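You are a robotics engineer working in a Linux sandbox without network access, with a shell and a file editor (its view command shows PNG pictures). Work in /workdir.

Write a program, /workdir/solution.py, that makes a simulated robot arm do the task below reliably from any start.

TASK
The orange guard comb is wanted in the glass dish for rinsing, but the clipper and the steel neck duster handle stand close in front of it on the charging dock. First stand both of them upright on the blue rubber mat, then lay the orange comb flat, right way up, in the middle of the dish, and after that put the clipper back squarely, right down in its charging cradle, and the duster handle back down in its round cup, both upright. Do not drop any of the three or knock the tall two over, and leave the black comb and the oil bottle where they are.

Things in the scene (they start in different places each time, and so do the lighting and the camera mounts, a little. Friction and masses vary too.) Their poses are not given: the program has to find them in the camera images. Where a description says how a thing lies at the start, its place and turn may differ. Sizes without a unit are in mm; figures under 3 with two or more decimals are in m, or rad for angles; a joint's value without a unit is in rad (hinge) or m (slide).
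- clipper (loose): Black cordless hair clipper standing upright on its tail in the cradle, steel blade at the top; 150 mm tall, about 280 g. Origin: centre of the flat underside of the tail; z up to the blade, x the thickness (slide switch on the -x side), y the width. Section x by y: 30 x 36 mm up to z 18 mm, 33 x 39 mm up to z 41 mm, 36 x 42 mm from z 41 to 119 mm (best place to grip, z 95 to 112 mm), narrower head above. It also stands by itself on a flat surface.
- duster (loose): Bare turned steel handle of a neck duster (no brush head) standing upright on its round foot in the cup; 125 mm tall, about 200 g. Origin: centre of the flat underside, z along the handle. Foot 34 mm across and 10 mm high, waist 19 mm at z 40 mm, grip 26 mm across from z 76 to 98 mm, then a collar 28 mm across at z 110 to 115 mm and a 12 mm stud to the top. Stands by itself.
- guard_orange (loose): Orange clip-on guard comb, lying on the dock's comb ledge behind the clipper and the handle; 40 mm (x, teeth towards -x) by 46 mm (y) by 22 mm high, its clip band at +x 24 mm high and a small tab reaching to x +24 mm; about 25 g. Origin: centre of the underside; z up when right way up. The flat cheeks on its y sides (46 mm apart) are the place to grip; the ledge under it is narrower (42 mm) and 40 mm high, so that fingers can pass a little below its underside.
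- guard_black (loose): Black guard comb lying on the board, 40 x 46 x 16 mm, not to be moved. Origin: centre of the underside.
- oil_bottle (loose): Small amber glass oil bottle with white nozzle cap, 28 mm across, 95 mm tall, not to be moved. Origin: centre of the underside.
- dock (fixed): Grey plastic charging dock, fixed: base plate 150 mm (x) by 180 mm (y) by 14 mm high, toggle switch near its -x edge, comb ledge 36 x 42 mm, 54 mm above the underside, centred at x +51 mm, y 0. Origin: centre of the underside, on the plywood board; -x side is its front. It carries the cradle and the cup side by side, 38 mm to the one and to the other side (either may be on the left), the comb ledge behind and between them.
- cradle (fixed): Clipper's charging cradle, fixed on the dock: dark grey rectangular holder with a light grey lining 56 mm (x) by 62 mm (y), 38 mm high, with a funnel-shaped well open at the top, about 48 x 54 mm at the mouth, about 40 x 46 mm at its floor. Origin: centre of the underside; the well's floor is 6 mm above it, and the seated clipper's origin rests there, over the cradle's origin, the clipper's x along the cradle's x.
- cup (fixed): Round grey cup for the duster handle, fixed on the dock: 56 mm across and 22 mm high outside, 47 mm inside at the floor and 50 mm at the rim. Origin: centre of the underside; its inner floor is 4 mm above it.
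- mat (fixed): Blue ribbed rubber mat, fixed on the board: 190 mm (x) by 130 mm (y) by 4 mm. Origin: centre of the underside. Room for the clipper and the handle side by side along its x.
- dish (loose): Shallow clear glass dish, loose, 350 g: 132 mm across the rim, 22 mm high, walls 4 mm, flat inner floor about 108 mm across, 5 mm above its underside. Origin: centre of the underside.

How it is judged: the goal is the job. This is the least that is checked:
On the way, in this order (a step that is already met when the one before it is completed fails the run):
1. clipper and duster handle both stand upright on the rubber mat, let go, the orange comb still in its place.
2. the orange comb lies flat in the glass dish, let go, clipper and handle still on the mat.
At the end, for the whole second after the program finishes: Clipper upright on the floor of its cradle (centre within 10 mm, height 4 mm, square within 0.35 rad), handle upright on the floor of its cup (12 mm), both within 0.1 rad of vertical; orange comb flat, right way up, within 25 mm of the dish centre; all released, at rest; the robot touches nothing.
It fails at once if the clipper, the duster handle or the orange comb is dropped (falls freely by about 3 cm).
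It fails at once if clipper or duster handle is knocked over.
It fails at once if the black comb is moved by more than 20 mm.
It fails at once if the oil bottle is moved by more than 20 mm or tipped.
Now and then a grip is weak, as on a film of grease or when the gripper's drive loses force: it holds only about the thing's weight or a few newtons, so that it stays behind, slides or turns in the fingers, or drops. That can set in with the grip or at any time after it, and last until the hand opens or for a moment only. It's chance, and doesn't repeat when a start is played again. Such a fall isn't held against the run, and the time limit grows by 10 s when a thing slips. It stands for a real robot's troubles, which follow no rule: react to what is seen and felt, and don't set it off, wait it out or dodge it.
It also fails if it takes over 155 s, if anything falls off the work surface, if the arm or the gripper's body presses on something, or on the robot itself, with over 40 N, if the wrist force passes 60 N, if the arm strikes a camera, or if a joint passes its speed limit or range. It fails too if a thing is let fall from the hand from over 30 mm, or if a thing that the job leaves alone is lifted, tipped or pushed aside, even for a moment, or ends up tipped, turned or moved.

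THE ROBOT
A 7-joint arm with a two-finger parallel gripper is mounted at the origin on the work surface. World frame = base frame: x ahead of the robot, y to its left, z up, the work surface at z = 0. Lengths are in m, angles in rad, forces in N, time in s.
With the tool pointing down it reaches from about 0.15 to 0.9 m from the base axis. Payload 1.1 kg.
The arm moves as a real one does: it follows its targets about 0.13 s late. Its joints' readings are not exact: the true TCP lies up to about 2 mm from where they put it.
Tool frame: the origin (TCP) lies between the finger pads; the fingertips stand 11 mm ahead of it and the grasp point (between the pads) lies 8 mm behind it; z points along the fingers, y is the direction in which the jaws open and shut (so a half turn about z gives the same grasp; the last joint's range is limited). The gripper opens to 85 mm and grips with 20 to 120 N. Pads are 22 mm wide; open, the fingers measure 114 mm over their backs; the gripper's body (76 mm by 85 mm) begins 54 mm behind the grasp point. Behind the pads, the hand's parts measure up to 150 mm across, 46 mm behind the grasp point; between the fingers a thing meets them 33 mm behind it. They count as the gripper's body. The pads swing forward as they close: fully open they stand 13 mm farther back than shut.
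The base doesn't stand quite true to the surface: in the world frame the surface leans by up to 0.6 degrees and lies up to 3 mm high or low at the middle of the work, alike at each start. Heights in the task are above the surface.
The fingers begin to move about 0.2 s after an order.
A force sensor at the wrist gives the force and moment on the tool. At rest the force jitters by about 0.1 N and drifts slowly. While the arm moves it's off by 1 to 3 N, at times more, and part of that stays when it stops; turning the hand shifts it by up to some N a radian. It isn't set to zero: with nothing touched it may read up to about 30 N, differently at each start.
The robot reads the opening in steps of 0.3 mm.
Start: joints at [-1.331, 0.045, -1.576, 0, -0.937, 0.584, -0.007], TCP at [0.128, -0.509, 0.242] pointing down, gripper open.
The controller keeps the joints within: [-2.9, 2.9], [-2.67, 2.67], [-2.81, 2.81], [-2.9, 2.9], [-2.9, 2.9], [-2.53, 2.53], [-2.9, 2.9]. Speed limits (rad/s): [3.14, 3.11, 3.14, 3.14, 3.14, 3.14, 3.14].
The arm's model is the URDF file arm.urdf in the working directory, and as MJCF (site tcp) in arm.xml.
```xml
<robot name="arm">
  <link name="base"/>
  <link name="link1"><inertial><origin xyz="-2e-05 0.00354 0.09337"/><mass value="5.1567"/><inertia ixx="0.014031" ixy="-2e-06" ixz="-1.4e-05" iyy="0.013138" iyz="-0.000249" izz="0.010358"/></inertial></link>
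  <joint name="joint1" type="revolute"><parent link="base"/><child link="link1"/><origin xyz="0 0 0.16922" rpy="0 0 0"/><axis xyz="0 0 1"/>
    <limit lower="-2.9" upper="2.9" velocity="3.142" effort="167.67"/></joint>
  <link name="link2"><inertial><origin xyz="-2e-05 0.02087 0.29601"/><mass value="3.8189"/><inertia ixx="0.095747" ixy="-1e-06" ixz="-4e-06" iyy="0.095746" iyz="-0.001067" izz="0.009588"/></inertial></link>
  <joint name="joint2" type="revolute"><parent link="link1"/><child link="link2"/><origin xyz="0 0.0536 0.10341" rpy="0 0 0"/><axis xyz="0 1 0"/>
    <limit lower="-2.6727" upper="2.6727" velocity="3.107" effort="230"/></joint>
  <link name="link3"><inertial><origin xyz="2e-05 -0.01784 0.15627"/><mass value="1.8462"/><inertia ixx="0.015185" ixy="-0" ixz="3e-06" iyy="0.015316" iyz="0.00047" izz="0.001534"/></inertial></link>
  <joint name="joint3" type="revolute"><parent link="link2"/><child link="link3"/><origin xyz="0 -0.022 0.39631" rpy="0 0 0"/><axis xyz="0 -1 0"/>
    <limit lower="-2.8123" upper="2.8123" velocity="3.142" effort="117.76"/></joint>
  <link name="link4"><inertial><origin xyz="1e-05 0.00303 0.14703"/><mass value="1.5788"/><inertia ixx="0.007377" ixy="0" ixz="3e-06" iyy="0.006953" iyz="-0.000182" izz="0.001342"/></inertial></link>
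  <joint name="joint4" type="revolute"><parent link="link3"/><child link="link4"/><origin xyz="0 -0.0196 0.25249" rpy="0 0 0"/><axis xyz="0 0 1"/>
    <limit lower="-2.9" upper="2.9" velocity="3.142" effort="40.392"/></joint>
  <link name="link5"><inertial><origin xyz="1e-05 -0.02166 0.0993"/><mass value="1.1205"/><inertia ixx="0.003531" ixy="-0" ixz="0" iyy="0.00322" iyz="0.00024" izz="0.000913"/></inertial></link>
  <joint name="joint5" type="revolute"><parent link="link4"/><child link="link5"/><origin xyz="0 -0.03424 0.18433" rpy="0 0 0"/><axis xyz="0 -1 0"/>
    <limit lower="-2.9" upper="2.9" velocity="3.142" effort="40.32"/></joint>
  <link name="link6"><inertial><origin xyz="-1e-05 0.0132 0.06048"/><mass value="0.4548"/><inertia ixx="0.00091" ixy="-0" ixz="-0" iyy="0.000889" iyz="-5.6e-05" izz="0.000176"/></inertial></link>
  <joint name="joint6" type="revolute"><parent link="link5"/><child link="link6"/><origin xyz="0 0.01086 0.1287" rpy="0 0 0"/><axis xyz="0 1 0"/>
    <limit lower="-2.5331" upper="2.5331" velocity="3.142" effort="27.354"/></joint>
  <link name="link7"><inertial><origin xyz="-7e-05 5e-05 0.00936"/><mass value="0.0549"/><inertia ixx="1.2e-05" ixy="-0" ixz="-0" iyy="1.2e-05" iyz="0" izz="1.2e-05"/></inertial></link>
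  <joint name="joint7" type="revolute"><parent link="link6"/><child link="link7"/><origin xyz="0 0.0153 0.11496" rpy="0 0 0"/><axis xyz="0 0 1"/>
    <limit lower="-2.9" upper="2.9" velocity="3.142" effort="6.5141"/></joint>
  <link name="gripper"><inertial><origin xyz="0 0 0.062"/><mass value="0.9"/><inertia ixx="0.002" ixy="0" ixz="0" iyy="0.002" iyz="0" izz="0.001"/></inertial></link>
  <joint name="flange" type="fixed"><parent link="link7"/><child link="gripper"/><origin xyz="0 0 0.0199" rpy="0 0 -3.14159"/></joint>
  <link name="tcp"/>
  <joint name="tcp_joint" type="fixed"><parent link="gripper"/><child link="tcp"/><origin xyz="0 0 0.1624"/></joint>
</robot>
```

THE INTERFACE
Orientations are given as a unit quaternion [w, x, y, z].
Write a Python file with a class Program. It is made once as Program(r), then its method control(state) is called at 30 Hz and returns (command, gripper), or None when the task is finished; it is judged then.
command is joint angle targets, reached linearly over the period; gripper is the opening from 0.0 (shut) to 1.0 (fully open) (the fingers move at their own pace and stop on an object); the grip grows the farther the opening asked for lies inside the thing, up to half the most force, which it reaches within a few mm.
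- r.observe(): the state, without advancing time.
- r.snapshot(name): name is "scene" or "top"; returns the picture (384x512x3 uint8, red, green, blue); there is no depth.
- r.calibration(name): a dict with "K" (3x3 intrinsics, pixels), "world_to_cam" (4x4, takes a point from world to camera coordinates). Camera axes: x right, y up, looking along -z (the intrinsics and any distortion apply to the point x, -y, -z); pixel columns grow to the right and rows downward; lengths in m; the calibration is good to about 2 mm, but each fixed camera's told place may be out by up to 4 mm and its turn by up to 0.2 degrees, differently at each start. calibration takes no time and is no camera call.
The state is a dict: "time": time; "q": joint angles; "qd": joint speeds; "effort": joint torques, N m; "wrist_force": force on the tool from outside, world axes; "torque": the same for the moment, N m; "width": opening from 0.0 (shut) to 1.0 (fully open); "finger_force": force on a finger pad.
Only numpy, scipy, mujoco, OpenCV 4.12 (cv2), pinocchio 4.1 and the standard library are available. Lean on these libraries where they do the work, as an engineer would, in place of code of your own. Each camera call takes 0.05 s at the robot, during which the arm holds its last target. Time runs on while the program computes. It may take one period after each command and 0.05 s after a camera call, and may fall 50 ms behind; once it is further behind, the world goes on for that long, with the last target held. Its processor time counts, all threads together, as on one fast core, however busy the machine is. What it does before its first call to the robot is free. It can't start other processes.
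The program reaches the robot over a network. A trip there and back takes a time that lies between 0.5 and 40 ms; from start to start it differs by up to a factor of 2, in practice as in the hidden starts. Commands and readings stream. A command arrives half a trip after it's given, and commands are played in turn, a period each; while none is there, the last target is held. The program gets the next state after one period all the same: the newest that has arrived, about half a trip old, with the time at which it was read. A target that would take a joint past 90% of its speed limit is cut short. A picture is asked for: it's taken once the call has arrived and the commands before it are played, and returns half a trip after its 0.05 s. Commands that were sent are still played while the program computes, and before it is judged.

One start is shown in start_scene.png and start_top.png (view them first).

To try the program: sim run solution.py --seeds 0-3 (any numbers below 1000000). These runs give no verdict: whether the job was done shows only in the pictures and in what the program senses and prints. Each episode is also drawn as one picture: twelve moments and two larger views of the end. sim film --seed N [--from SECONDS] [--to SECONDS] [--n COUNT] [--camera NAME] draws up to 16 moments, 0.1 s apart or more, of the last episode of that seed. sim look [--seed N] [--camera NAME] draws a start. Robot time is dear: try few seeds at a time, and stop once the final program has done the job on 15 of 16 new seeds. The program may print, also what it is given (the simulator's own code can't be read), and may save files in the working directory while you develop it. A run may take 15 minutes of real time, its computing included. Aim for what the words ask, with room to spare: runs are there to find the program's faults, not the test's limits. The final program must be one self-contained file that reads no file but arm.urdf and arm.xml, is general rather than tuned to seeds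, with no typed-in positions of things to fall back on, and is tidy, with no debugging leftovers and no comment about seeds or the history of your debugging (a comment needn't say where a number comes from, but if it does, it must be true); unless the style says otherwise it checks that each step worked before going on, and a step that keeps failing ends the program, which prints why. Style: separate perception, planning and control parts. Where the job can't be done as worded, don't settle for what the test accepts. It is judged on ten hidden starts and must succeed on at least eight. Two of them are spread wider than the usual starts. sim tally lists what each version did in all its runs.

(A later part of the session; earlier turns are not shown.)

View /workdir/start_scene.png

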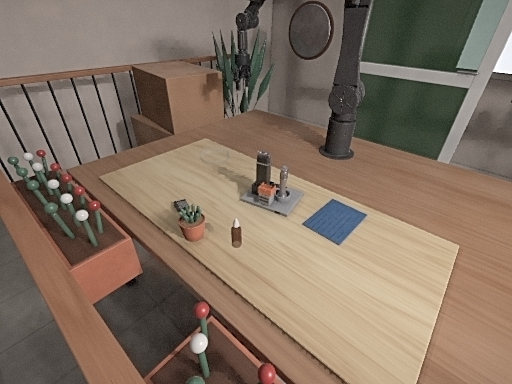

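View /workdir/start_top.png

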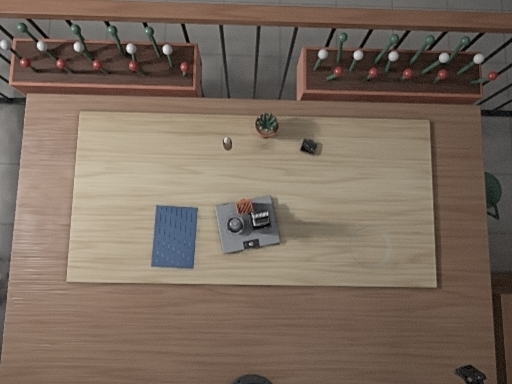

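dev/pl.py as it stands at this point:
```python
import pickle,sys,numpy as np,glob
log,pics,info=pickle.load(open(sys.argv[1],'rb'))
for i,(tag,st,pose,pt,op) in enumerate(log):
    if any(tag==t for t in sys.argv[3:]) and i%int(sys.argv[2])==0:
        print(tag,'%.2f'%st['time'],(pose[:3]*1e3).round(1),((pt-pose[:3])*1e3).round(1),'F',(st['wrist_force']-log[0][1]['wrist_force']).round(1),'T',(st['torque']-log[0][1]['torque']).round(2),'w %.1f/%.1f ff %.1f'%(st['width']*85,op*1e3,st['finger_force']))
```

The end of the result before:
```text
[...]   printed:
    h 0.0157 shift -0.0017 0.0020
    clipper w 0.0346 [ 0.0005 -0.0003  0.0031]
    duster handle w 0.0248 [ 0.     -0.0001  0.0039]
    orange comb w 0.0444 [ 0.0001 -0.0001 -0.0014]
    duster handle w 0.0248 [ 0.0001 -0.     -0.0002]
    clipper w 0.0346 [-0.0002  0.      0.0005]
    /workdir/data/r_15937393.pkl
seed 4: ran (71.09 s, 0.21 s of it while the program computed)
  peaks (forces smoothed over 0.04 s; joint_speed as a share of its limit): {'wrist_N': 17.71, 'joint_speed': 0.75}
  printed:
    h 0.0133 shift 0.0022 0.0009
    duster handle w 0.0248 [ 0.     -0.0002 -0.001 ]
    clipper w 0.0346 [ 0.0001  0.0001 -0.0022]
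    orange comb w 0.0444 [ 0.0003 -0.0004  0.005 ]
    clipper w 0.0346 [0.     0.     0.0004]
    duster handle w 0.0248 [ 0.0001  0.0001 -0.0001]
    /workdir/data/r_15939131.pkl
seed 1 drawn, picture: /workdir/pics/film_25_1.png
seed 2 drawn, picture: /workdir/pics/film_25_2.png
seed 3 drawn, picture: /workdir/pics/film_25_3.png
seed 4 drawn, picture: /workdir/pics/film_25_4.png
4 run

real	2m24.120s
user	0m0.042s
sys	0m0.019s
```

```bash
cd /workdir; cat > dev/pk.py <<'E'
import pickle,sys,numpy as np
for f in sys.argv[1:]:
    log,pics,info=pickle.load(open(f,'rb'))
    F=np.array([l[1]['wrist_force'] for l in log]);F-=F[0];n=np.linalg.norm(F,axis=1);t=np.array([l[1]['time'] for l in log]);qd=np.array([l[1]['qd'] for l in log]);q=np.array([l[1]['q'] for l in log])
    print(f,'qd',np.abs(qd).max(0).round(1),t[np.abs(qd).max(1).argmax()],'q',q.min(0).round(1),q.max(0).round(1))
    i=0;o=[]
    while i<len(n):
        if n[i]>9:
            j=i
            while j<len(n) and n[j]>9:j+=1
            k=i+n[i:j].argmax();o.append('%.1f:%s %s'%(t[k],log[k][0],F[k].round(0)));i=j
        i+=1
    print('  ',' | '.join(o))
E
python dev/pk.py data/r_*.pkl
cat > dev/lk.py <<'E'
import pickle,sys,numpy as np,cv2
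log,pics,info=pickle.load(open(sys.argv[1],'rb'))
ts=sorted({p[0] for p in pics})[int(sys.argv[2]):][:6];R=[]
for t in ts:
    a=[np.mean([p[2] for p in pics if p[0]==t and p[1]==n],0).astype(np.uint8) for n in('top','scene')]
    R.append(np.hstack([a[0][130:320,50:460],a[1][110:300,80:490]]))
R+= [R[0]*0]*(6-len(R))
cv2.imwrite('pics/lk.png',cv2.resize(np.vstack(R)[...,::-1],None,fx=1.7,fy=1.7,interpolation=cv2.INTER_CUBIC))
E
python dev/lk.py data/r_15936621.pkl 1
```

View /workdir/pics/lk.png

```text
data/r_15936120.pkl qd [1.5 1.2 1.2 0.  0.4 0.4 2.3] 46.825 q [-1.3 -0.6 -2.1 -0.  -1.1  0.4 -1.6] [ 0.6  0.5 -1.1  0.  -0.7  0.7  1.6]
   6.0: [-3. -0. 13.] | 11.6: [ 1.  8. -5.] | 28.9:clipper carry [ 0. -0. 12.] | 40.7: [-1. -0. 21.] | 44.3:orange comb place [-1.  1. 13.] | 53.0: [-2. -1. 11.]
data/r_15936621.pkl qd [1.8 1.2 1.1 0.  0.4 0.4 2.4] 43.9 q [-1.3 -0.6 -2.1 -0.  -1.1  0.4 -1.6] [ 0.7  0.4 -1.2  0.  -0.7  0.7  1.6]
   5.2: [-4.  1. 19.] | 10.3: [ 1. -7. -6.] | 10.4: [ 1. -6. -7.] | 15.6: [-1.  0. 15.] | 30.6:duster handle place [-1.  2.  9.] | 30.6:duster handle place [-0.  2.  9.] | 37.8: [-4.  0. 29.] | 41.4:orange comb place [-1.  0. 12.] | 60.9: [ 1.  2. 11.]
data/r_15937393.pkl qd [1.7 1.2 1.  0.  0.4 0.5 2.2] 48.6833 q [-1.3 -0.6 -2.2 -0.  -1.1  0.4 -2.3] [ 0.6  0.3 -1.3  0.  -0.7  0.7  1.7]
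   5.4: [-4. -0. 18.] | 18.9: [-1. -0. 15.] | 42.5: [-4. -0. 28.] | 46.0:orange comb place [-2. -1. 12.] | 65.8: [ 1.  1. 11.]
data/r_15939131.pkl qd [1.7 1.2 1.  0.  0.4 0.4 2.4] 45.9917 q [-1.3 -0.6 -2.1 -0.  -1.1  0.4 -1.6] [ 0.6  0.5 -1.3  0.  -0.7  0.7  1.6]
   6.1: [-2. -1. 12.] | 28.2: [ 1. -1. 12.] | 39.8: [-1.  0. 21.] | 43.5:orange comb place [-1.  2. 16.] | 52.1: [ 1. -1. 11.]
```

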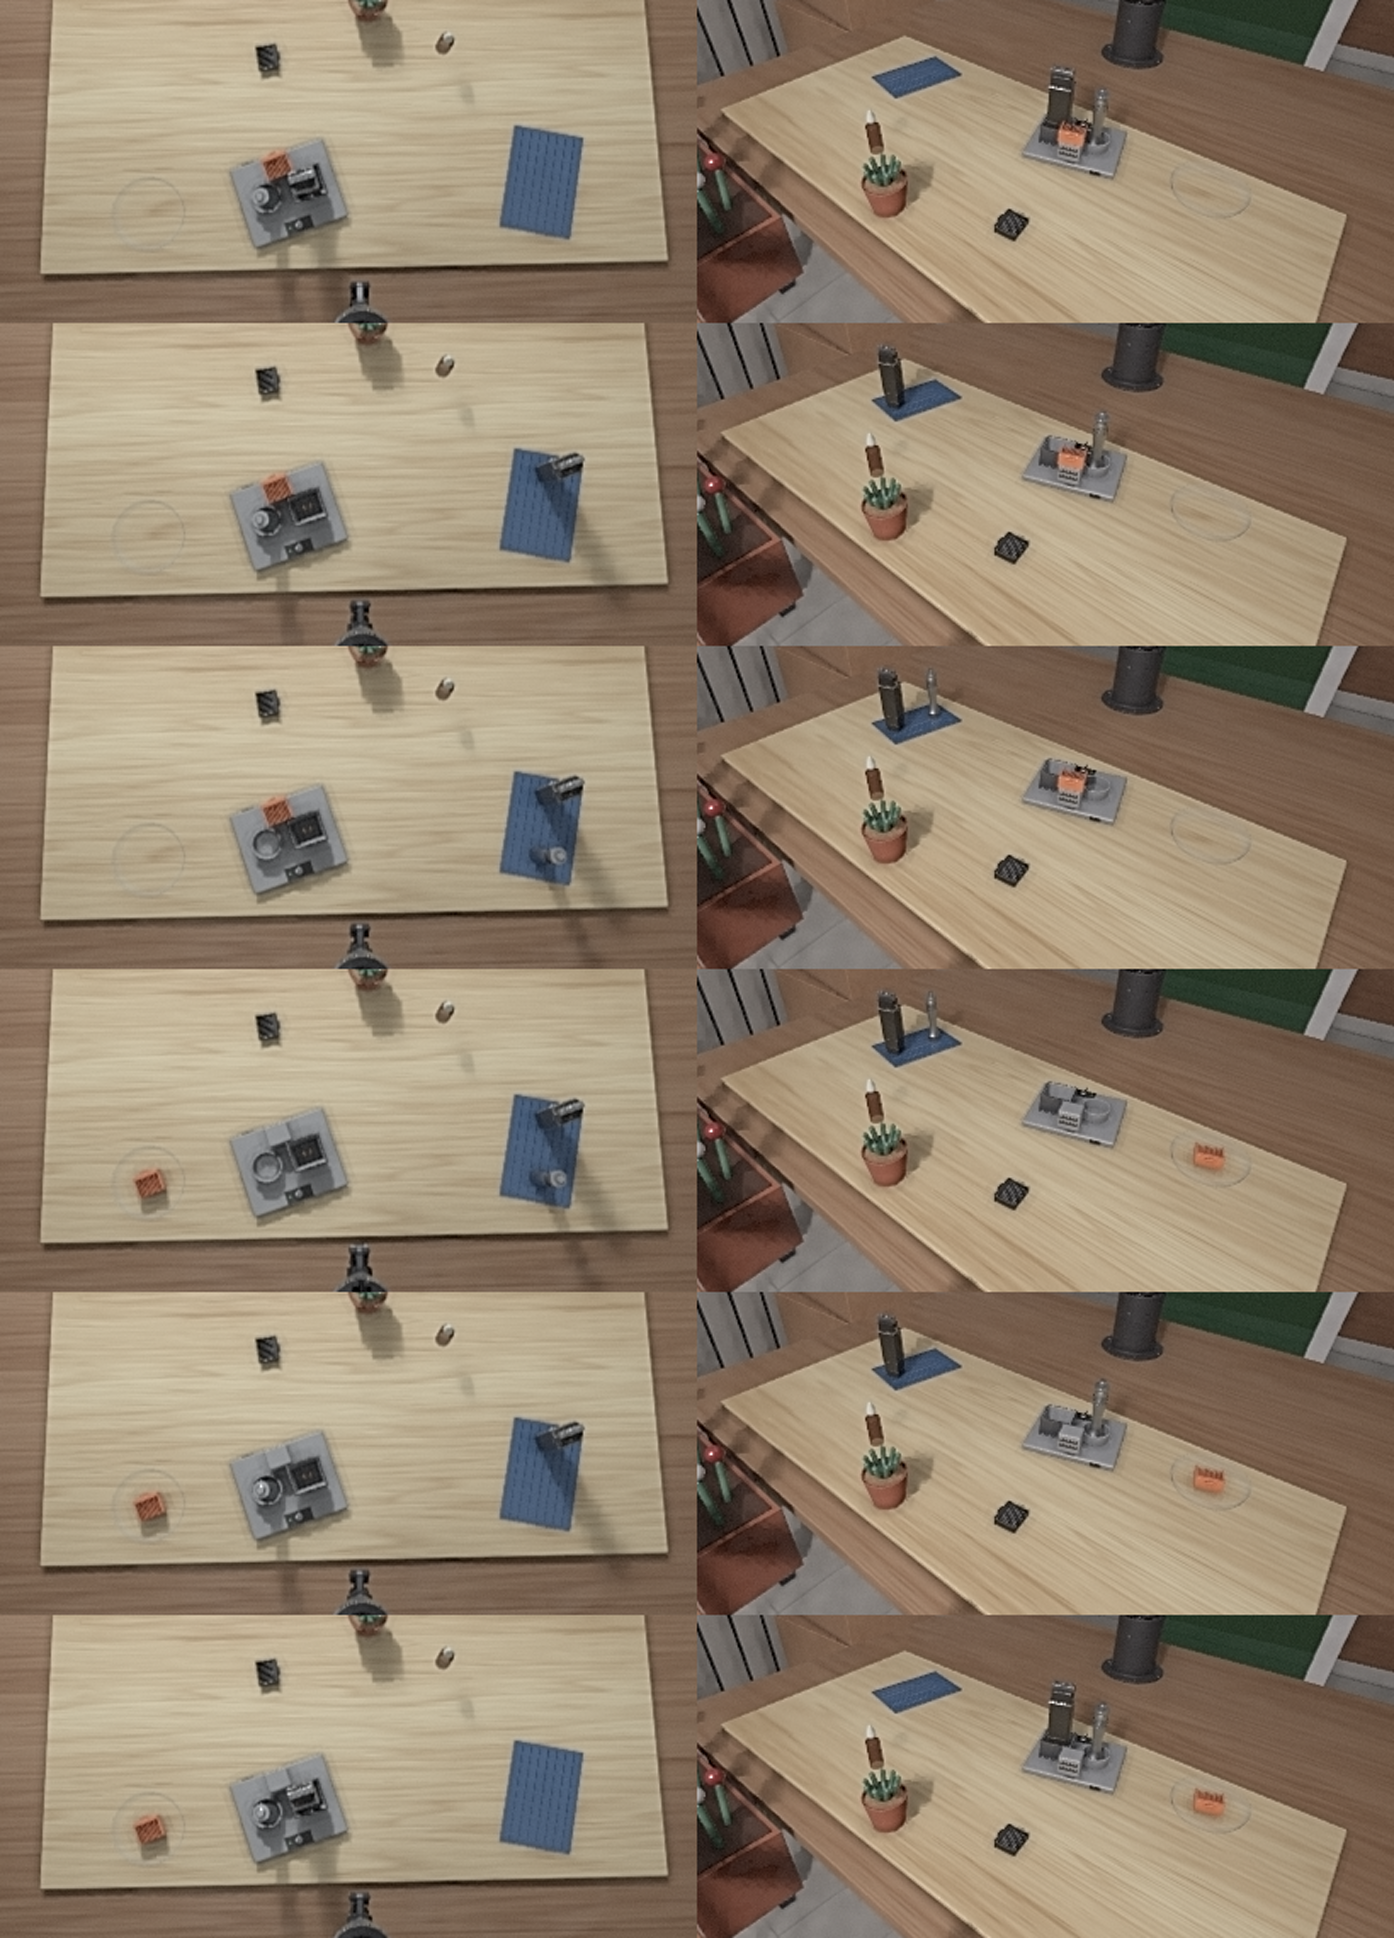

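```bash
cd /workdir; sim run dev/logged.py --seeds 5-12 | grep -v drawn
```

```text
seed 5: ran (66.68 s, 0.25 s of it while the program computed)
  peaks (forces smoothed over 0.04 s; joint_speed as a share of its limit): {'wrist_N': 19.73, 'joint_speed': 0.54}
  printed:
    h 0.0151 shift -0.0005 -0.0010
    duster handle w 0.0248 [ 0.0002 -0.0001  0.0032]
    clipper w 0.0346 [ 0.0002 -0.0001  0.0034]
    orange comb w 0.0444 [ 0.0001  0.     -0.0023]
    clipper w 0.0346 [ 0.0001 -0.      0.0004]
    duster handle w 0.0251 [0.0003 0.     0.0026]
    /workdir/data/r_16143323.pkl
seed 6: ran (71.68 s, 0.25 s of it while the program computed)
  peaks (forces smoothed over 0.04 s; joint_speed as a share of its limit): {'wrist_N': 16.87, 'joint_speed': 0.66}
  printed:
    h 0.0130 shift 0.0026 0.0010
    clipper w 0.0346 [ 0.     -0.0002 -0.0013]
    duster handle w 0.0248 [ 0.0001  0.0002 -0.0027]
    orange comb w 0.0444 [ 0.0004 -0.      0.0045]
    duster handle w 0.0248 [0.0001 0.0001 0.0002]
    clipper w 0.0343 [0.0001 0.     0.0038]
    /workdir/data/r_16152566.pkl
seed 7: ran (69.8 s, 0.27 s of it while the program computed)
  peaks (forces smoothed over 0.04 s; joint_speed as a share of its limit): {'wrist_N': 27.67, 'joint_speed': 0.66}
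  printed:
    h 0.0146 shift 0.0011 0.0013
    duster handle w 0.0248 [-0.      0.0001 -0.0014]
    clipper w 0.0346 [ 0.0001  0.     -0.0035]
    orange comb w 0.0447 [ 0.0004 -0.0001  0.0031]
    clipper w 0.0346 [ 0.0001 -0.0002  0.0006]
    duster handle w 0.0248 [0.0001 0.     0.0009]
    /workdir/data/r_16145419.pkl
seed 8: ran (68.95 s, 0.28 s of it while the program computed)
  peaks (forces smoothed over 0.04 s; joint_speed as a share of its limit): {'wrist_N': 21.97, 'joint_speed': 0.54}
  printed:
    h 0.0147 shift -0.0009 0.0003
    clipper w 0.0346 [ 0.0001 -0.0001 -0.0018]
    duster handle w 0.0248 [ 0.0001  0.     -0.0036]
    orange comb w 0.0447 [ 0.0002 -0.      0.0039]
    duster handle w 0.0248 [ 0.0001 -0.0001 -0.0002]
    clipper w 0.0346 [0.0001 0.     0.0005]
    /workdir/data/r_16141579.pkl
seed 9: ran (70.23 s, 0.18 s of it while the program computed)
  peaks (forces smoothed over 0.04 s; joint_speed as a share of its limit): {'wrist_N': 18.09, 'joint_speed': 0.54}
  printed:
    h 0.0141 shift -0.0076 -0.0022
    clipper w 0.0346 [-0.0001  0.     -0.0016]
    duster handle w 0.0248 [ 0.0001  0.     -0.0036]
    orange comb w 0.0444 [ 0.0004 -0.0003  0.0049]
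    duster handle w 0.0248 [ 0.0001  0.     -0.0003]
    clipper w 0.0343 [0.0001 0.     0.0021]
    /workdir/data/r_16311926.pkl
seed 10: ran (72.44 s, 0.29 s of it while the program computed)
  peaks (forces smoothed over 0.04 s; joint_speed as a share of its limit): {'wrist_N': 15.54, 'joint_speed': 0.74}
  printed:
    h 0.0132 shift -0.0008 -0.0001
    duster handle w 0.0248 [ 0.     -0.0001 -0.0014]
    clipper w 0.0346 [-0.0004 -0.0001 -0.0025]
    orange comb w 0.0444 [ 0.0005 -0.0003  0.0052]
    clipper w 0.0346 [ 0.     -0.0001  0.0005]
    duster handle w 0.0248 [ 0.0001  0.     -0.0001]
    /workdir/data/r_16308101.pkl
seed 11: ran (68.73 s, 0.13 s of it while the program computed)
  peaks (forces smoothed over 0.04 s; joint_speed as a share of its limit): {'wrist_N': 22.27, 'joint_speed': 0.76}
  printed:
    h 0.0152 shift 0.0039 0.0011
    clipper w 0.0346 [-0.0005 -0.0003 -0.0028]
    duster handle w 0.0245 [-0.      0.0001 -0.0029]
    orange comb w 0.0444 [0.0004 0.0002 0.0032]
    duster handle w 0.0245 [0.0001 0.0001 0.0001]
    clipper w 0.0343 [ 0.0005 -0.0001  0.0042]
    /workdir/data/r_16311926.pkl
seed 12: ran (70.6 s, 0.15 s of it while the program computed)
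  peaks (forces smoothed over 0.04 s; joint_speed as a share of its limit): {'wrist_N': 19.35, 'joint_speed': 0.67}
  printed:
    h 0.0133 shift -0.0015 -0.0033
    duster handle w 0.0248 [ 0.0002 -0.     -0.002 ]
    clipper w 0.0346 [-0.0006 -0.0002 -0.0031]
    orange comb w 0.0444 [ 0.0002 -0.      0.0041]
    clipper w 0.0346 [0.0001 0.0001 0.0004]
    duster handle w 0.0248 [ 0.0001  0.0001 -0.0002]
    /workdir/data/r_16309142.pkl
8 run
```

```bash
cd /workdir; python dev/pk.py data/r_16*.pkl | cut -c1-420; python dev/pl.py data/r_16152566.pkl 3 'clipper carry' 'clipper place' | cut -c9-
```

```text
data/r_16141579.pkl qd [1.6 1.2 1.1 0.  0.4 0.4 1.7] 8.85 q [-1.3 -0.6 -2.1 -0.  -1.1  0.4 -1.9] [ 0.6  0.5 -1.3  0.  -0.7  0.7  1.9]
   5.6: [-2.  0. 15.] | 16.9: [-0.  0. 14.] | 39.3: [-2.  0. 24.] | 42.7:orange comb place [ 0.  1. 12.] | 60.3: [ 1.  0. 13.]
data/r_16143323.pkl qd [1.6 1.1 0.9 0.  0.4 0.4 1.7] 8.775 q [-1.3 -0.6 -2.1 -0.  -1.1  0.4 -2. ] [ 0.6  0.5 -1.3  0.  -0.7  0.7  1.9]
   5.5: [-3. -1. 16.] | 7.7: [-6.  2.  6.] | 26.6: [ 1. -2. 14.] | 37.5: [-2. -2. 23.] | 41.2:orange comb place [-1. -1. 11.] | 48.2: [ 0.  0. 11.]
data/r_16145419.pkl qd [1.7 1.1 1.  0.  0.4 0.4 2.1] 44.8167 q [-1.3 -0.6 -2.1 -0.  -1.1  0.4 -1.6] [ 0.6  0.4 -1.3  0.  -0.7  0.7  1.6]
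   5.9: [-3.  0. 15.] | 8.2: [-7.  4.  6.] | 27.4: [-2. -1. 15.] | 39.2: [-7.  0. 28.] | 42.3:orange comb place [-2.  1. 13.] | 51.1: [-2. -2. 11.]
data/r_16152566.pkl qd [1.7 1.3 1.2 0.  0.4 0.4 2.1] 46.1417 q [-1.3 -0.6 -2.1 -0.  -1.1  0.4 -1.6] [ 0.7  0.6 -1.2  0.  -0.7  0.7  1.6]
   5.7: [-3. -1. 12.] | 8.1: [-8.  2.  6.] | 17.6: [-0. -1. 12.] | 39.9: [-2. -1. 20.] | 43.5:orange comb place [-2.  1. 14.] | 63.2: [-0. -3. 11.]
data/r_16308101.pkl qd [1.6 1.3 1.2 0.  0.4 0.4 2.3] 46.5167 q [-1.3 -0.6 -2.1 -0.  -1.1  0.4 -1.6] [ 0.7  0.6 -1.1  0.  -0.7  0.7  1.6]
   5.8: [-3. -1. 11.] | 28.5: [ 1. -1. 12.] | 40.2: [-2. -1. 17.] | 44.0:orange comb place [-1.  1. 14.] | 52.7: [ 0. -2. 11.]
data/r_16309142.pkl qd [1.9 1.2 1.2 0.  0.4 0.4 2.1] 45.6083 q [-1.3 -0.6 -2.1 -0.  -1.1  0.4 -1.6] [ 0.7  0.5 -1.2  0.  -0.7  0.7  1.6]
   5.8: [-3. -1. 14.] | 11.8: [-1.  9. -2.] | 27.9: [-1. -1. 13.] | 39.6: [-2. -1. 23.] | 43.1:orange comb place [-2.  1. 16.] | 51.9: [-0. -2. 11.]
carry 17.94 [637.6 135.6 155.2] [ 0.4 -0.1 -3. ] F [-0.3 -0.8 11.9] T [-0.   -0.1   0.26] w 34.6/22.0 ff 59.1
carry 18.04 [637.6 135.6 168.6] [  0.3  -0.1 -16.4] F [ 0.6 -0.7  6.5] T [ 0.02 -0.32  0.26] w 34.6/22.0 ff 58.6
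carry 18.14 [637.6 135.6 185.5] [ -2.9  -0.8 -30.9] F [-1.1 -1.5 -3.9] T [-0.09  0.05  0.27] w 34.6/22.0 ff 59.4
carry 18.24 [637.6 135.7 194.4] [ -3.2  -1.  -25.3] F [-1.8 -1.5 -3.5] T [-0.08  0.03  0.26] w 34.6/22.0 ff 59.4
carry 18.34 [637.7 141.6 195. ] [ 0.1 -6.  -8. ] F [-1.3 -2.2 -1.4] T [-0.11 -0.04  0.26] w 34.6/22.0 ff 59.4
carry 18.44 [638.1 158.3 195. ] [  0.7 -20.3  -0.1] F [-0.3 -2.2 -1.9] T [-0.17 -0.05  0.26] w 34.6/22.0 ff 59.4
carry 18.54 [638.7 180.7 195. ] [ -0.5 -32.4   2.6] F [-1.3 -2.2 -2. ] T [-0.22  0.01  0.26] w 34.6/22.0 ff 59.4
carry 18.64 [639.1 199.2 195. ] [ -0.7 -31.3   2.8] F [-0.8 -1.7 -1.9] T [-0.1  -0.01  0.27] w 34.6/22.0 ff 59.4
carry 18.74 [639.  207.5 195. ] [ -0.6 -18.    1.4] F [-0.5 -0.5 -2.1] T [ 0.01 -0.01  0.26] w 34.6/22.0 ff 59.4
carry 18.84 [634.8 212.2 195. ] [ 4.  -8.1  0.1] F [-1.4  0.3 -2. ] T [0.03 0.   0.26] w 34.6/22.0 ff 59.4
carry 18.94 [622.9 223.8 195. ] [ 14.1 -13.7  -0.3] F [-0.9 -1.  -1.4] T [-0.12 -0.06  0.29] w 34.6/22.0 ff 59.4
carry 19.04 [602.7 243.5 195. ] [ 28.3 -26.2  -1. ] F [ 0.4 -1.  -2. ] T [-0.17 -0.16  0.27] w 34.6/22.0 ff 59.4
carry 19.14 [576.  269.6 195. ] [ 39.4 -37.8  -1.3] F [-1.2 -2.1 -2.4] T [-0.19 -0.09  0.26] w 34.6/22.0 ff 59.4
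carry 19.24 [545.9 299.1 195. ] [ 46.4 -44.8  -0.8] F [-0.8 -2.1 -3.1] T [-0.15 -0.08  0.27] w 34.6/22.0 ff 59.4
carry 19.34 [516.2 328.2 195. ] [ 48.1 -46.   -0.3] F [-0.5 -1.5 -2.5] T [-0.1  -0.03  0.28] w 34.6/22.0 ff 59.4
carry 19.44 [490.7 353.1 195. ] [ 43.4 -41.4   0. ] F [-0.6 -1.2 -1.5] T [-0.06  0.01  0.27] w 34.6/22.0 ff 59.4
carry 19.54 [472.3 371.  195. ] [ 33.6 -31.9   0.3] F [-1.3 -1.  -1.7] T [-0.03  0.04  0.27] w 34.6/22.0 ff 59.4
carry 19.64 [462.3 380.9 195. ] [ 20.3 -20.    0.3] F [-1.8  0.2 -1.9] T [0.01 0.08 0.25] w 34.6/22.0 ff 59.4
carry 19.74 [459.3 383.8 194.4] [ 7.5 -8.8  0.6] F [-1.8 -0.4 -1.9] T [-0.02  0.11  0.27] w 34.6/22.0 ff 59.4
carry 19.84 [459.2 383.8 185.5] [ 1.6 -1.6  9.2] F [-1.3 -0.2 -2. ] T [-0.02  0.05  0.27] w 34.6/22.0 ff 59.4
carry 19.94 [459.2 383.8 168. ] [ 0.6 -0.3 23.6] F [-1.2 -1.  -1.6] T [-0.08  0.03  0.28] w 34.6/22.0 ff 59.4
carry 20.04 [459.2 383.8 152. ] [ 1.2  0.2 29.3] F [-0.6 -0.2 -0.3] T [-0.06 -0.05  0.28] w 34.6/22.0 ff 59.4
carry 20.14 [459.2 383.8 146.1] [ 0.5 -0.4 17.1] F [-0.3 -0.5 -2.2] T [-0.05 -0.01  0.28] w 34.6/22.0 ff 59.4
place 20.24 [459.2 383.8 146. ] [-1.  -1.6  3.1] F [-1.  -1.  -3.1] T [-0.1   0.02  0.26] w 34.6/22.0 ff 59.4
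place 20.34 [459.2 383.8 146. ] [-0.7 -1.3 -0.6] F [-1.3 -1.2 -2.9] T [-0.09 -0.    0.27] w 34.6/22.0 ff 59.4
place 20.44 [459.2 383.8 146. ] [ 0.  -0.7 -0.4] F [-0.9 -0.9 -1.8] T [-0.08 -0.02  0.27] w 34.6/22.0 ff 59.4
place 20.54 [459.2 383.8 146. ] [ 0.  -0.7 -0.5] F [-1.2 -1.2 -1.8] T [-0.09 -0.01  0.26] w 34.6/22.0 ff 59.4
place 20.64 [459.2 383.8 144.9] [ 0.  -0.7  0.6] F [-1.3 -1.2 -2. ] T [-0.12 -0.01  0.24] w 34.6/22.0 ff 59.4
place 20.74 [459.2 383.8 143.8] [ 0.8 -0.1  1.9] F [-0.9 -1.2 -2.1] T [-0.1  -0.01  0.27] w 34.6/22.0 ff 59.4
place 20.84 [459.2 383.8 142.7] [1.3 0.6 2.6] F [-1.  -1.  -1.9] T [-0.07 -0.02  0.27] w 34.6/22.0 ff 59.4
place 20.94 [459.2 383.8 141.6] [1.2 0.6 2.6] F [-0.9 -1.  -2.3] T [-0.08  0.01  0.26] w 34.6/22.0 ff 59.4
place 21.04 [459.2 383.8 140.5] [1.1 0.6 2.6] F [-1.  -1.5 -2.3] T [-0.07 -0.01  0.27] w 34.6/22.0 ff 59.4
place 21.14 [459.2 383.8 139.4] [0.6 0.3 2.3] F [-0.8 -1.3 -2.2] T [-0.1  -0.    0.27] w 34.6/22.0 ff 59.4
place 21.24 [459.2 383.8 138.3] [0.4 0.1 2. ] F [-0.7 -0.9 -2.2] T [-0.08 -0.01  0.27] w 34.6/22.0 ff 59.4
place 21.34 [459.2 383.8 137.2] [0.3 0.  1.8] F [-0.8 -1.1 -1.9] T [-0.1  -0.02  0.27] w 34.6/22.0 ff 59.4
place 21.44 [459.2 383.8 136.1] [ 0.2 -0.   1.8] F [-0.7 -1.2 -1.7] T [-0.11 -0.01  0.26] w 34.6/22.0 ff 59.4
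place 21.54 [459.2 383.8 135. ] [ 0.1 -0.1  1.7] F [-1.1 -1.  -2. ] T [-0.08 -0.01  0.26] w 34.6/22.0 ff 59.4
place 21.64 [459.2 383.8 133.9] [ 0.  -0.2  1.7] F [-0.6 -0.9 -1.9] T [-0.08 -0.03  0.29] w 34.6/22.0 ff 59.4
place 21.74 [459.3 383.6 134.7] [0. 0. 0.] F [-1.4 -1.3  4.1] T [-0.16  0.15  0.27] w 34.6/24.0 ff 59.9
place 21.84 [459.3 383.6 134.7] [ 0.1  0.2 -0. ] F [-1.9 -1.9  4.5] T [-0.28  0.34  0.26] w 34.6/30.0 ff 59.8
place 21.94 [459.3 383.6 134.7] [ 0.1  0.2 -0. ] F [-1.9 -1.9  4.5] T [-0.29  0.37  0.29] w 34.6/36.0 ff 59.7
place 22.04 [459.3 383.6 134.7] [ 0.1  0.2 -0. ] F [-1.9 -1.9  4.7] T [-0.28  0.32  0.27] w 34.6/42.0 ff 59.8
place 22.14 [459.3 383.6 134.7] [ 0.1  0.2 -0. ] F [-2.1 -1.8  5.9] T [-0.29  0.38  0.27] w 34.6/48.0 ff 59.8
place 22.24 [459.3 383.6 134.7] [-0.   0.1 -0.5] F [-1.4 -1.   0.6] T [-0.08  0.    0.26] w 39.5/54.0 ff 0.0
place 22.34 [459.3 383.6 134.7] [-0.1  0.  -0.6] F [-0.2 -0.8 -0.6] T [-0.08 -0.19  0.26] w 45.4/58.0 ff 0.5
place 22.44 [459.3 383.6 134.7] [-0.1  0.  -0.6] F [-1.  -1.   0.4] T [-0.08 -0.03  0.26] w 51.6/58.0 ff 0.0
place 22.54 [459.3 383.6 134.7] [-0.2  0.1 -0.6] F [-1.3 -0.9  0.3] T [-0.08 -0.02  0.27] w 57.5/58.0 ff 0.0
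place 22.64 [459.3 383.6 134.7] [-0.2  0.1 -0.6] F [-1.2 -0.9 -0.1] T [-0.08 -0.    0.27] w 58.1/58.0 ff 0.0
carry 63.58 [459.3 383.6 135.7] [ 0.5  0.4 -0.8] F [-0.2 -2.4 11.1] T [-0.38 -0.03  0.26] w 34.6/22.0 ff 59.3
carry 63.67 [459.3 383.7 145.3] [  0.5   0.4 -10.4] F [-0.3 -2.6 11.1] T [-0.37 -0.03  0.27] w 34.6/22.0 ff 59.3
carry 63.77 [459.3 383.7 164.2] [ -0.   -0.  -28.6] F [-0.4 -0.4 -3.7] T [ 0.02 -0.06  0.28] w 34.6/22.0 ff 59.7
carry 63.88 [459.3 383.8 183.5] [ -2.6  -2.2 -37.3] F [-1.8 -1.4 -3.2] T [-0.12  0.05  0.27] w 34.6/22.0 ff 59.7
carry 63.98 [459.3 383.8 193.8] [ -0.8  -0.7 -25.4] F [-0.4 -1.5 -2.6] T [-0.07 -0.01  0.27] w 34.6/22.0 ff 59.7
carry 64.08 [462.  381.2 195. ] [-1.5  3.7 -7.1] F [ 0.3 -1.  -0.5] T [-0.06 -0.02  0.28] w 34.6/22.0 ff 59.7
carry 64.17 [471.5 371.8 195. ] [-10.6  13.    0.3] F [-1.5  0.  -0.7] T [0.01 0.03 0.27] w 34.6/22.0 ff 59.7
carry 64.28 [489.4 354.3 195. ] [-24.6  24.7   1.3] F [-2.5 -0.  -2.2] T [0.01 0.12 0.28] w 34.6/22.0 ff 59.7
carry 64.38 [514.5 329.8 195. ] [-36.4  36.1   2.4] F [-2.2  0.8 -2.9] T [0.02 0.07 0.29] w 34.6/22.0 ff 59.7
carry 64.47 [544.1 300.9 195. ] [-45.   44.2   2.5] F [-1.7 -0.3 -3. ] T [-0.01  0.05  0.29] w 34.6/22.0 ff 59.7
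carry 64.58 [574.3 271.3 195. ] [-49.   46.9   2.3] F [-1.2  0.2 -2.3] T [-0.03  0.03  0.27] w 34.6/22.0 ff 59.7
carry 64.67 [601.3 244.9 195. ] [-46.6  43.9   2.2] F [-1.7  0.  -3.6] T [-0.04  0.03  0.27] w 34.9/22.0 ff 48.6
carry 64.78 [621.9 224.7 195. ] [-38.   35.7   2.2] F [-1.1 -1.  -2.3] T [-0.09 -0.06  0.28] w 34.3/22.0 ff 66.5
carry 64.88 [634.3 212.6 195. ] [-25.9  23.6   1.9] F [-0.2 -1.6 -2.5] T [-0.15 -0.1   0.26] w 34.3/22.0 ff 66.5
carry 64.97 [639.  207.7 195. ] [-13.1  11.5   1.6] F [ 0.6 -1.7 -3.2] T [-0.18 -0.11  0.27] w 34.3/22.0 ff 66.5
carry 65.08 [639.2 200.  195. ] [-2.9 10.6  1.3] F [-0.  -1.5 -2. ] T [-0.12 -0.13  0.29] w 34.3/22.0 ff 66.5
carry 65.17 [638.7 182.  195. ] [-0.8 23.1  0.8] F [-1.8 -0.4 -2.1] T [-0.03  0.08  0.29] w 34.3/22.0 ff 66.5
carry 65.28 [638.2 159.5 195. ] [ 1.4 34.4  0. ] F [-0.9  0.7 -3.4] T [ 0.08 -0.06  0.28] w 34.3/22.0 ff 66.5
carry 65.38 [637.7 142.2 195. ] [ 1.4 31.2 -0.5] F [-0.3 -1.5 -1.5] T [-0.04 -0.01  0.28] w 34.3/22.0 ff 66.5
carry 65.47 [637.6 135.8 194.8] [ 0.6 16.1  0. ] F [-1.3 -1.5 -2.5] T [-0.18 -0.01  0.28] w 34.3/22.0 ff 66.5
carry 65.58 [637.6 135.6 187.4] [0.3 3.1 7.9] F [-1.4 -2.3 -2.3] T [-0.22  0.    0.26] w 34.3/22.0 ff 66.5
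carry 65.67 [637.6 135.6 172.6] [ 0.5 -0.3 20.3] F [-0.7 -1.6 -1.6] T [-0.12 -0.06  0.27] w 34.3/22.0 ff 66.5
carry 65.78 [637.6 135.6 162.9] [ 0.  -0.4 21.7] F [-1.1 -1.4 -1.3] T [-0.07 -0.    0.27] w 34.3/22.0 ff 66.5
place 65.88 [637.6 135.6 162. ] [-0.5 -0.5  8.7] F [-0.7 -1.1 -2.8] T [-0.08 -0.02  0.28] w 34.3/22.0 ff 66.5
place 65.97 [637.6 135.6 162. ] [-1.7 -0.8  0.6] F [-1.4 -1.3 -3.2] T [-0.09  0.03  0.28] w 34.3/22.0 ff 66.5
place 66.08 [637.6 135.6 162. ] [-0.7 -0.5 -0.2] F [-1.3 -0.9 -2.5] T [-0.08 -0.01  0.27] w 34.3/22.0 ff 66.5
place 66.17 [637.6 135.6 162. ] [-0.5 -0.5 -0.2] F [-1.5 -1.1 -2.5] T [-0.07  0.01  0.26] w 34.3/22.0 ff 66.5
place 66.28 [637.6 135.6 161.3] [-0.4 -0.5  0.6] F [-1.4 -1.  -2.5] T [-0.07 -0.    0.27] w 34.3/22.0 ff 66.5
place 66.38 [637.6 135.6 160.2] [-0.2 -0.4  1.7] F [-1.4 -1.  -2.4] T [-0.07  0.02  0.27] w 34.3/22.0 ff 66.5
place 66.47 [637.6 135.6 159.1] [ 0.6 -0.3  2.5] F [-1.1 -1.  -2.1] T [-0.07 -0.    0.26] w 34.3/22.0 ff 66.5
place 66.58 [637.6 135.6 158. ] [ 0.9 -0.2  2.7] F [-0.8 -1.3 -2.2] T [-0.08 -0.03  0.27] w 34.3/22.0 ff 66.5
place 66.67 [637.6 135.6 156.9] [ 0.5 -0.1  2.2] F [-0.7 -1.1 -2.4] T [-0.07  0.    0.28] w 34.3/22.0 ff 66.5
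place 66.78 [637.6 135.6 155.8] [ 0.2 -0.   1.9] F [-1.  -0.7 -2.6] T [-0.08 -0.01  0.28] w 34.3/22.0 ff 66.5
place 66.88 [637.6 135.6 154.7] [0.1 0.  1.8] F [-0.7 -0.5 -2.1] T [-0.07 -0.03  0.28] w 34.3/22.0 ff 66.5
place 66.97 [637.7 135.6 155.8] [ 0.1  0.  -0.1] F [-1.5 -1.5  4.5] T [-0.22  0.37  0.31] w 34.3/26.0 ff 67.4
place 67.08 [637.7 135.6 155.8] [ 0.2  0.  -0. ] F [-1.3 -1.5  3.3] T [-0.16  0.31  0.32] w 34.3/32.0 ff 67.4
place 67.17 [637.7 135.6 155.8] [ 0.1  0.  -0. ] F [-1.4 -1.5  3.4] T [-0.16  0.29  0.32] w 34.3/38.0 ff 67.4
place 67.28 [637.7 135.6 155.8] [ 0.2  0.  -0. ] F [-1.3 -1.3  3.5] T [-0.16  0.29  0.31] w 34.3/44.0 ff 67.4
place 67.38 [637.7 135.6 155.8] [ 0.2  0.  -0.2] F [-0.6 -0.6 -2.6] T [-0.05  0.04  0.29] w 35.6/50.0 ff 8.8
place 67.47 [637.7 135.6 155.8] [ 0.4  0.1 -0.1] F [-0.3 -0.7  0.2] T [-0.05 -0.05  0.28] w 41.5/56.0 ff 0.0
place 67.58 [637.7 135.6 155.8] [ 0.4  0.2 -0.1] F [-0.5 -0.4 -0.1] T [-0.06 -0.03  0.29] w 47.3/58.0 ff 0.0
place 67.67 [637.7 135.6 155.8] [ 0.4  0.2 -0.1] F [-0.6 -0.4 -0. ] T [-0.06 -0.04  0.29] w 53.5/58.0 ff 0.0
place 67.78 [637.7 135.6 155.8] [ 0.4  0.2 -0.1] F [-0.5 -0.5  0.2] T [-0.04 -0.03  0.29] w 58.1/58.0 ff 0.0
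Traceback (most recent call last):
  File "/workdir/dev/pk.py", line 3, in <module>
    log,pics,info=pickle.load(open(f,'rb'))
                  ~~~~~~~~~~~^^^^^^^^^^^^^^
_pickle.UnpicklingError: invalid load key, '\x00'.
```

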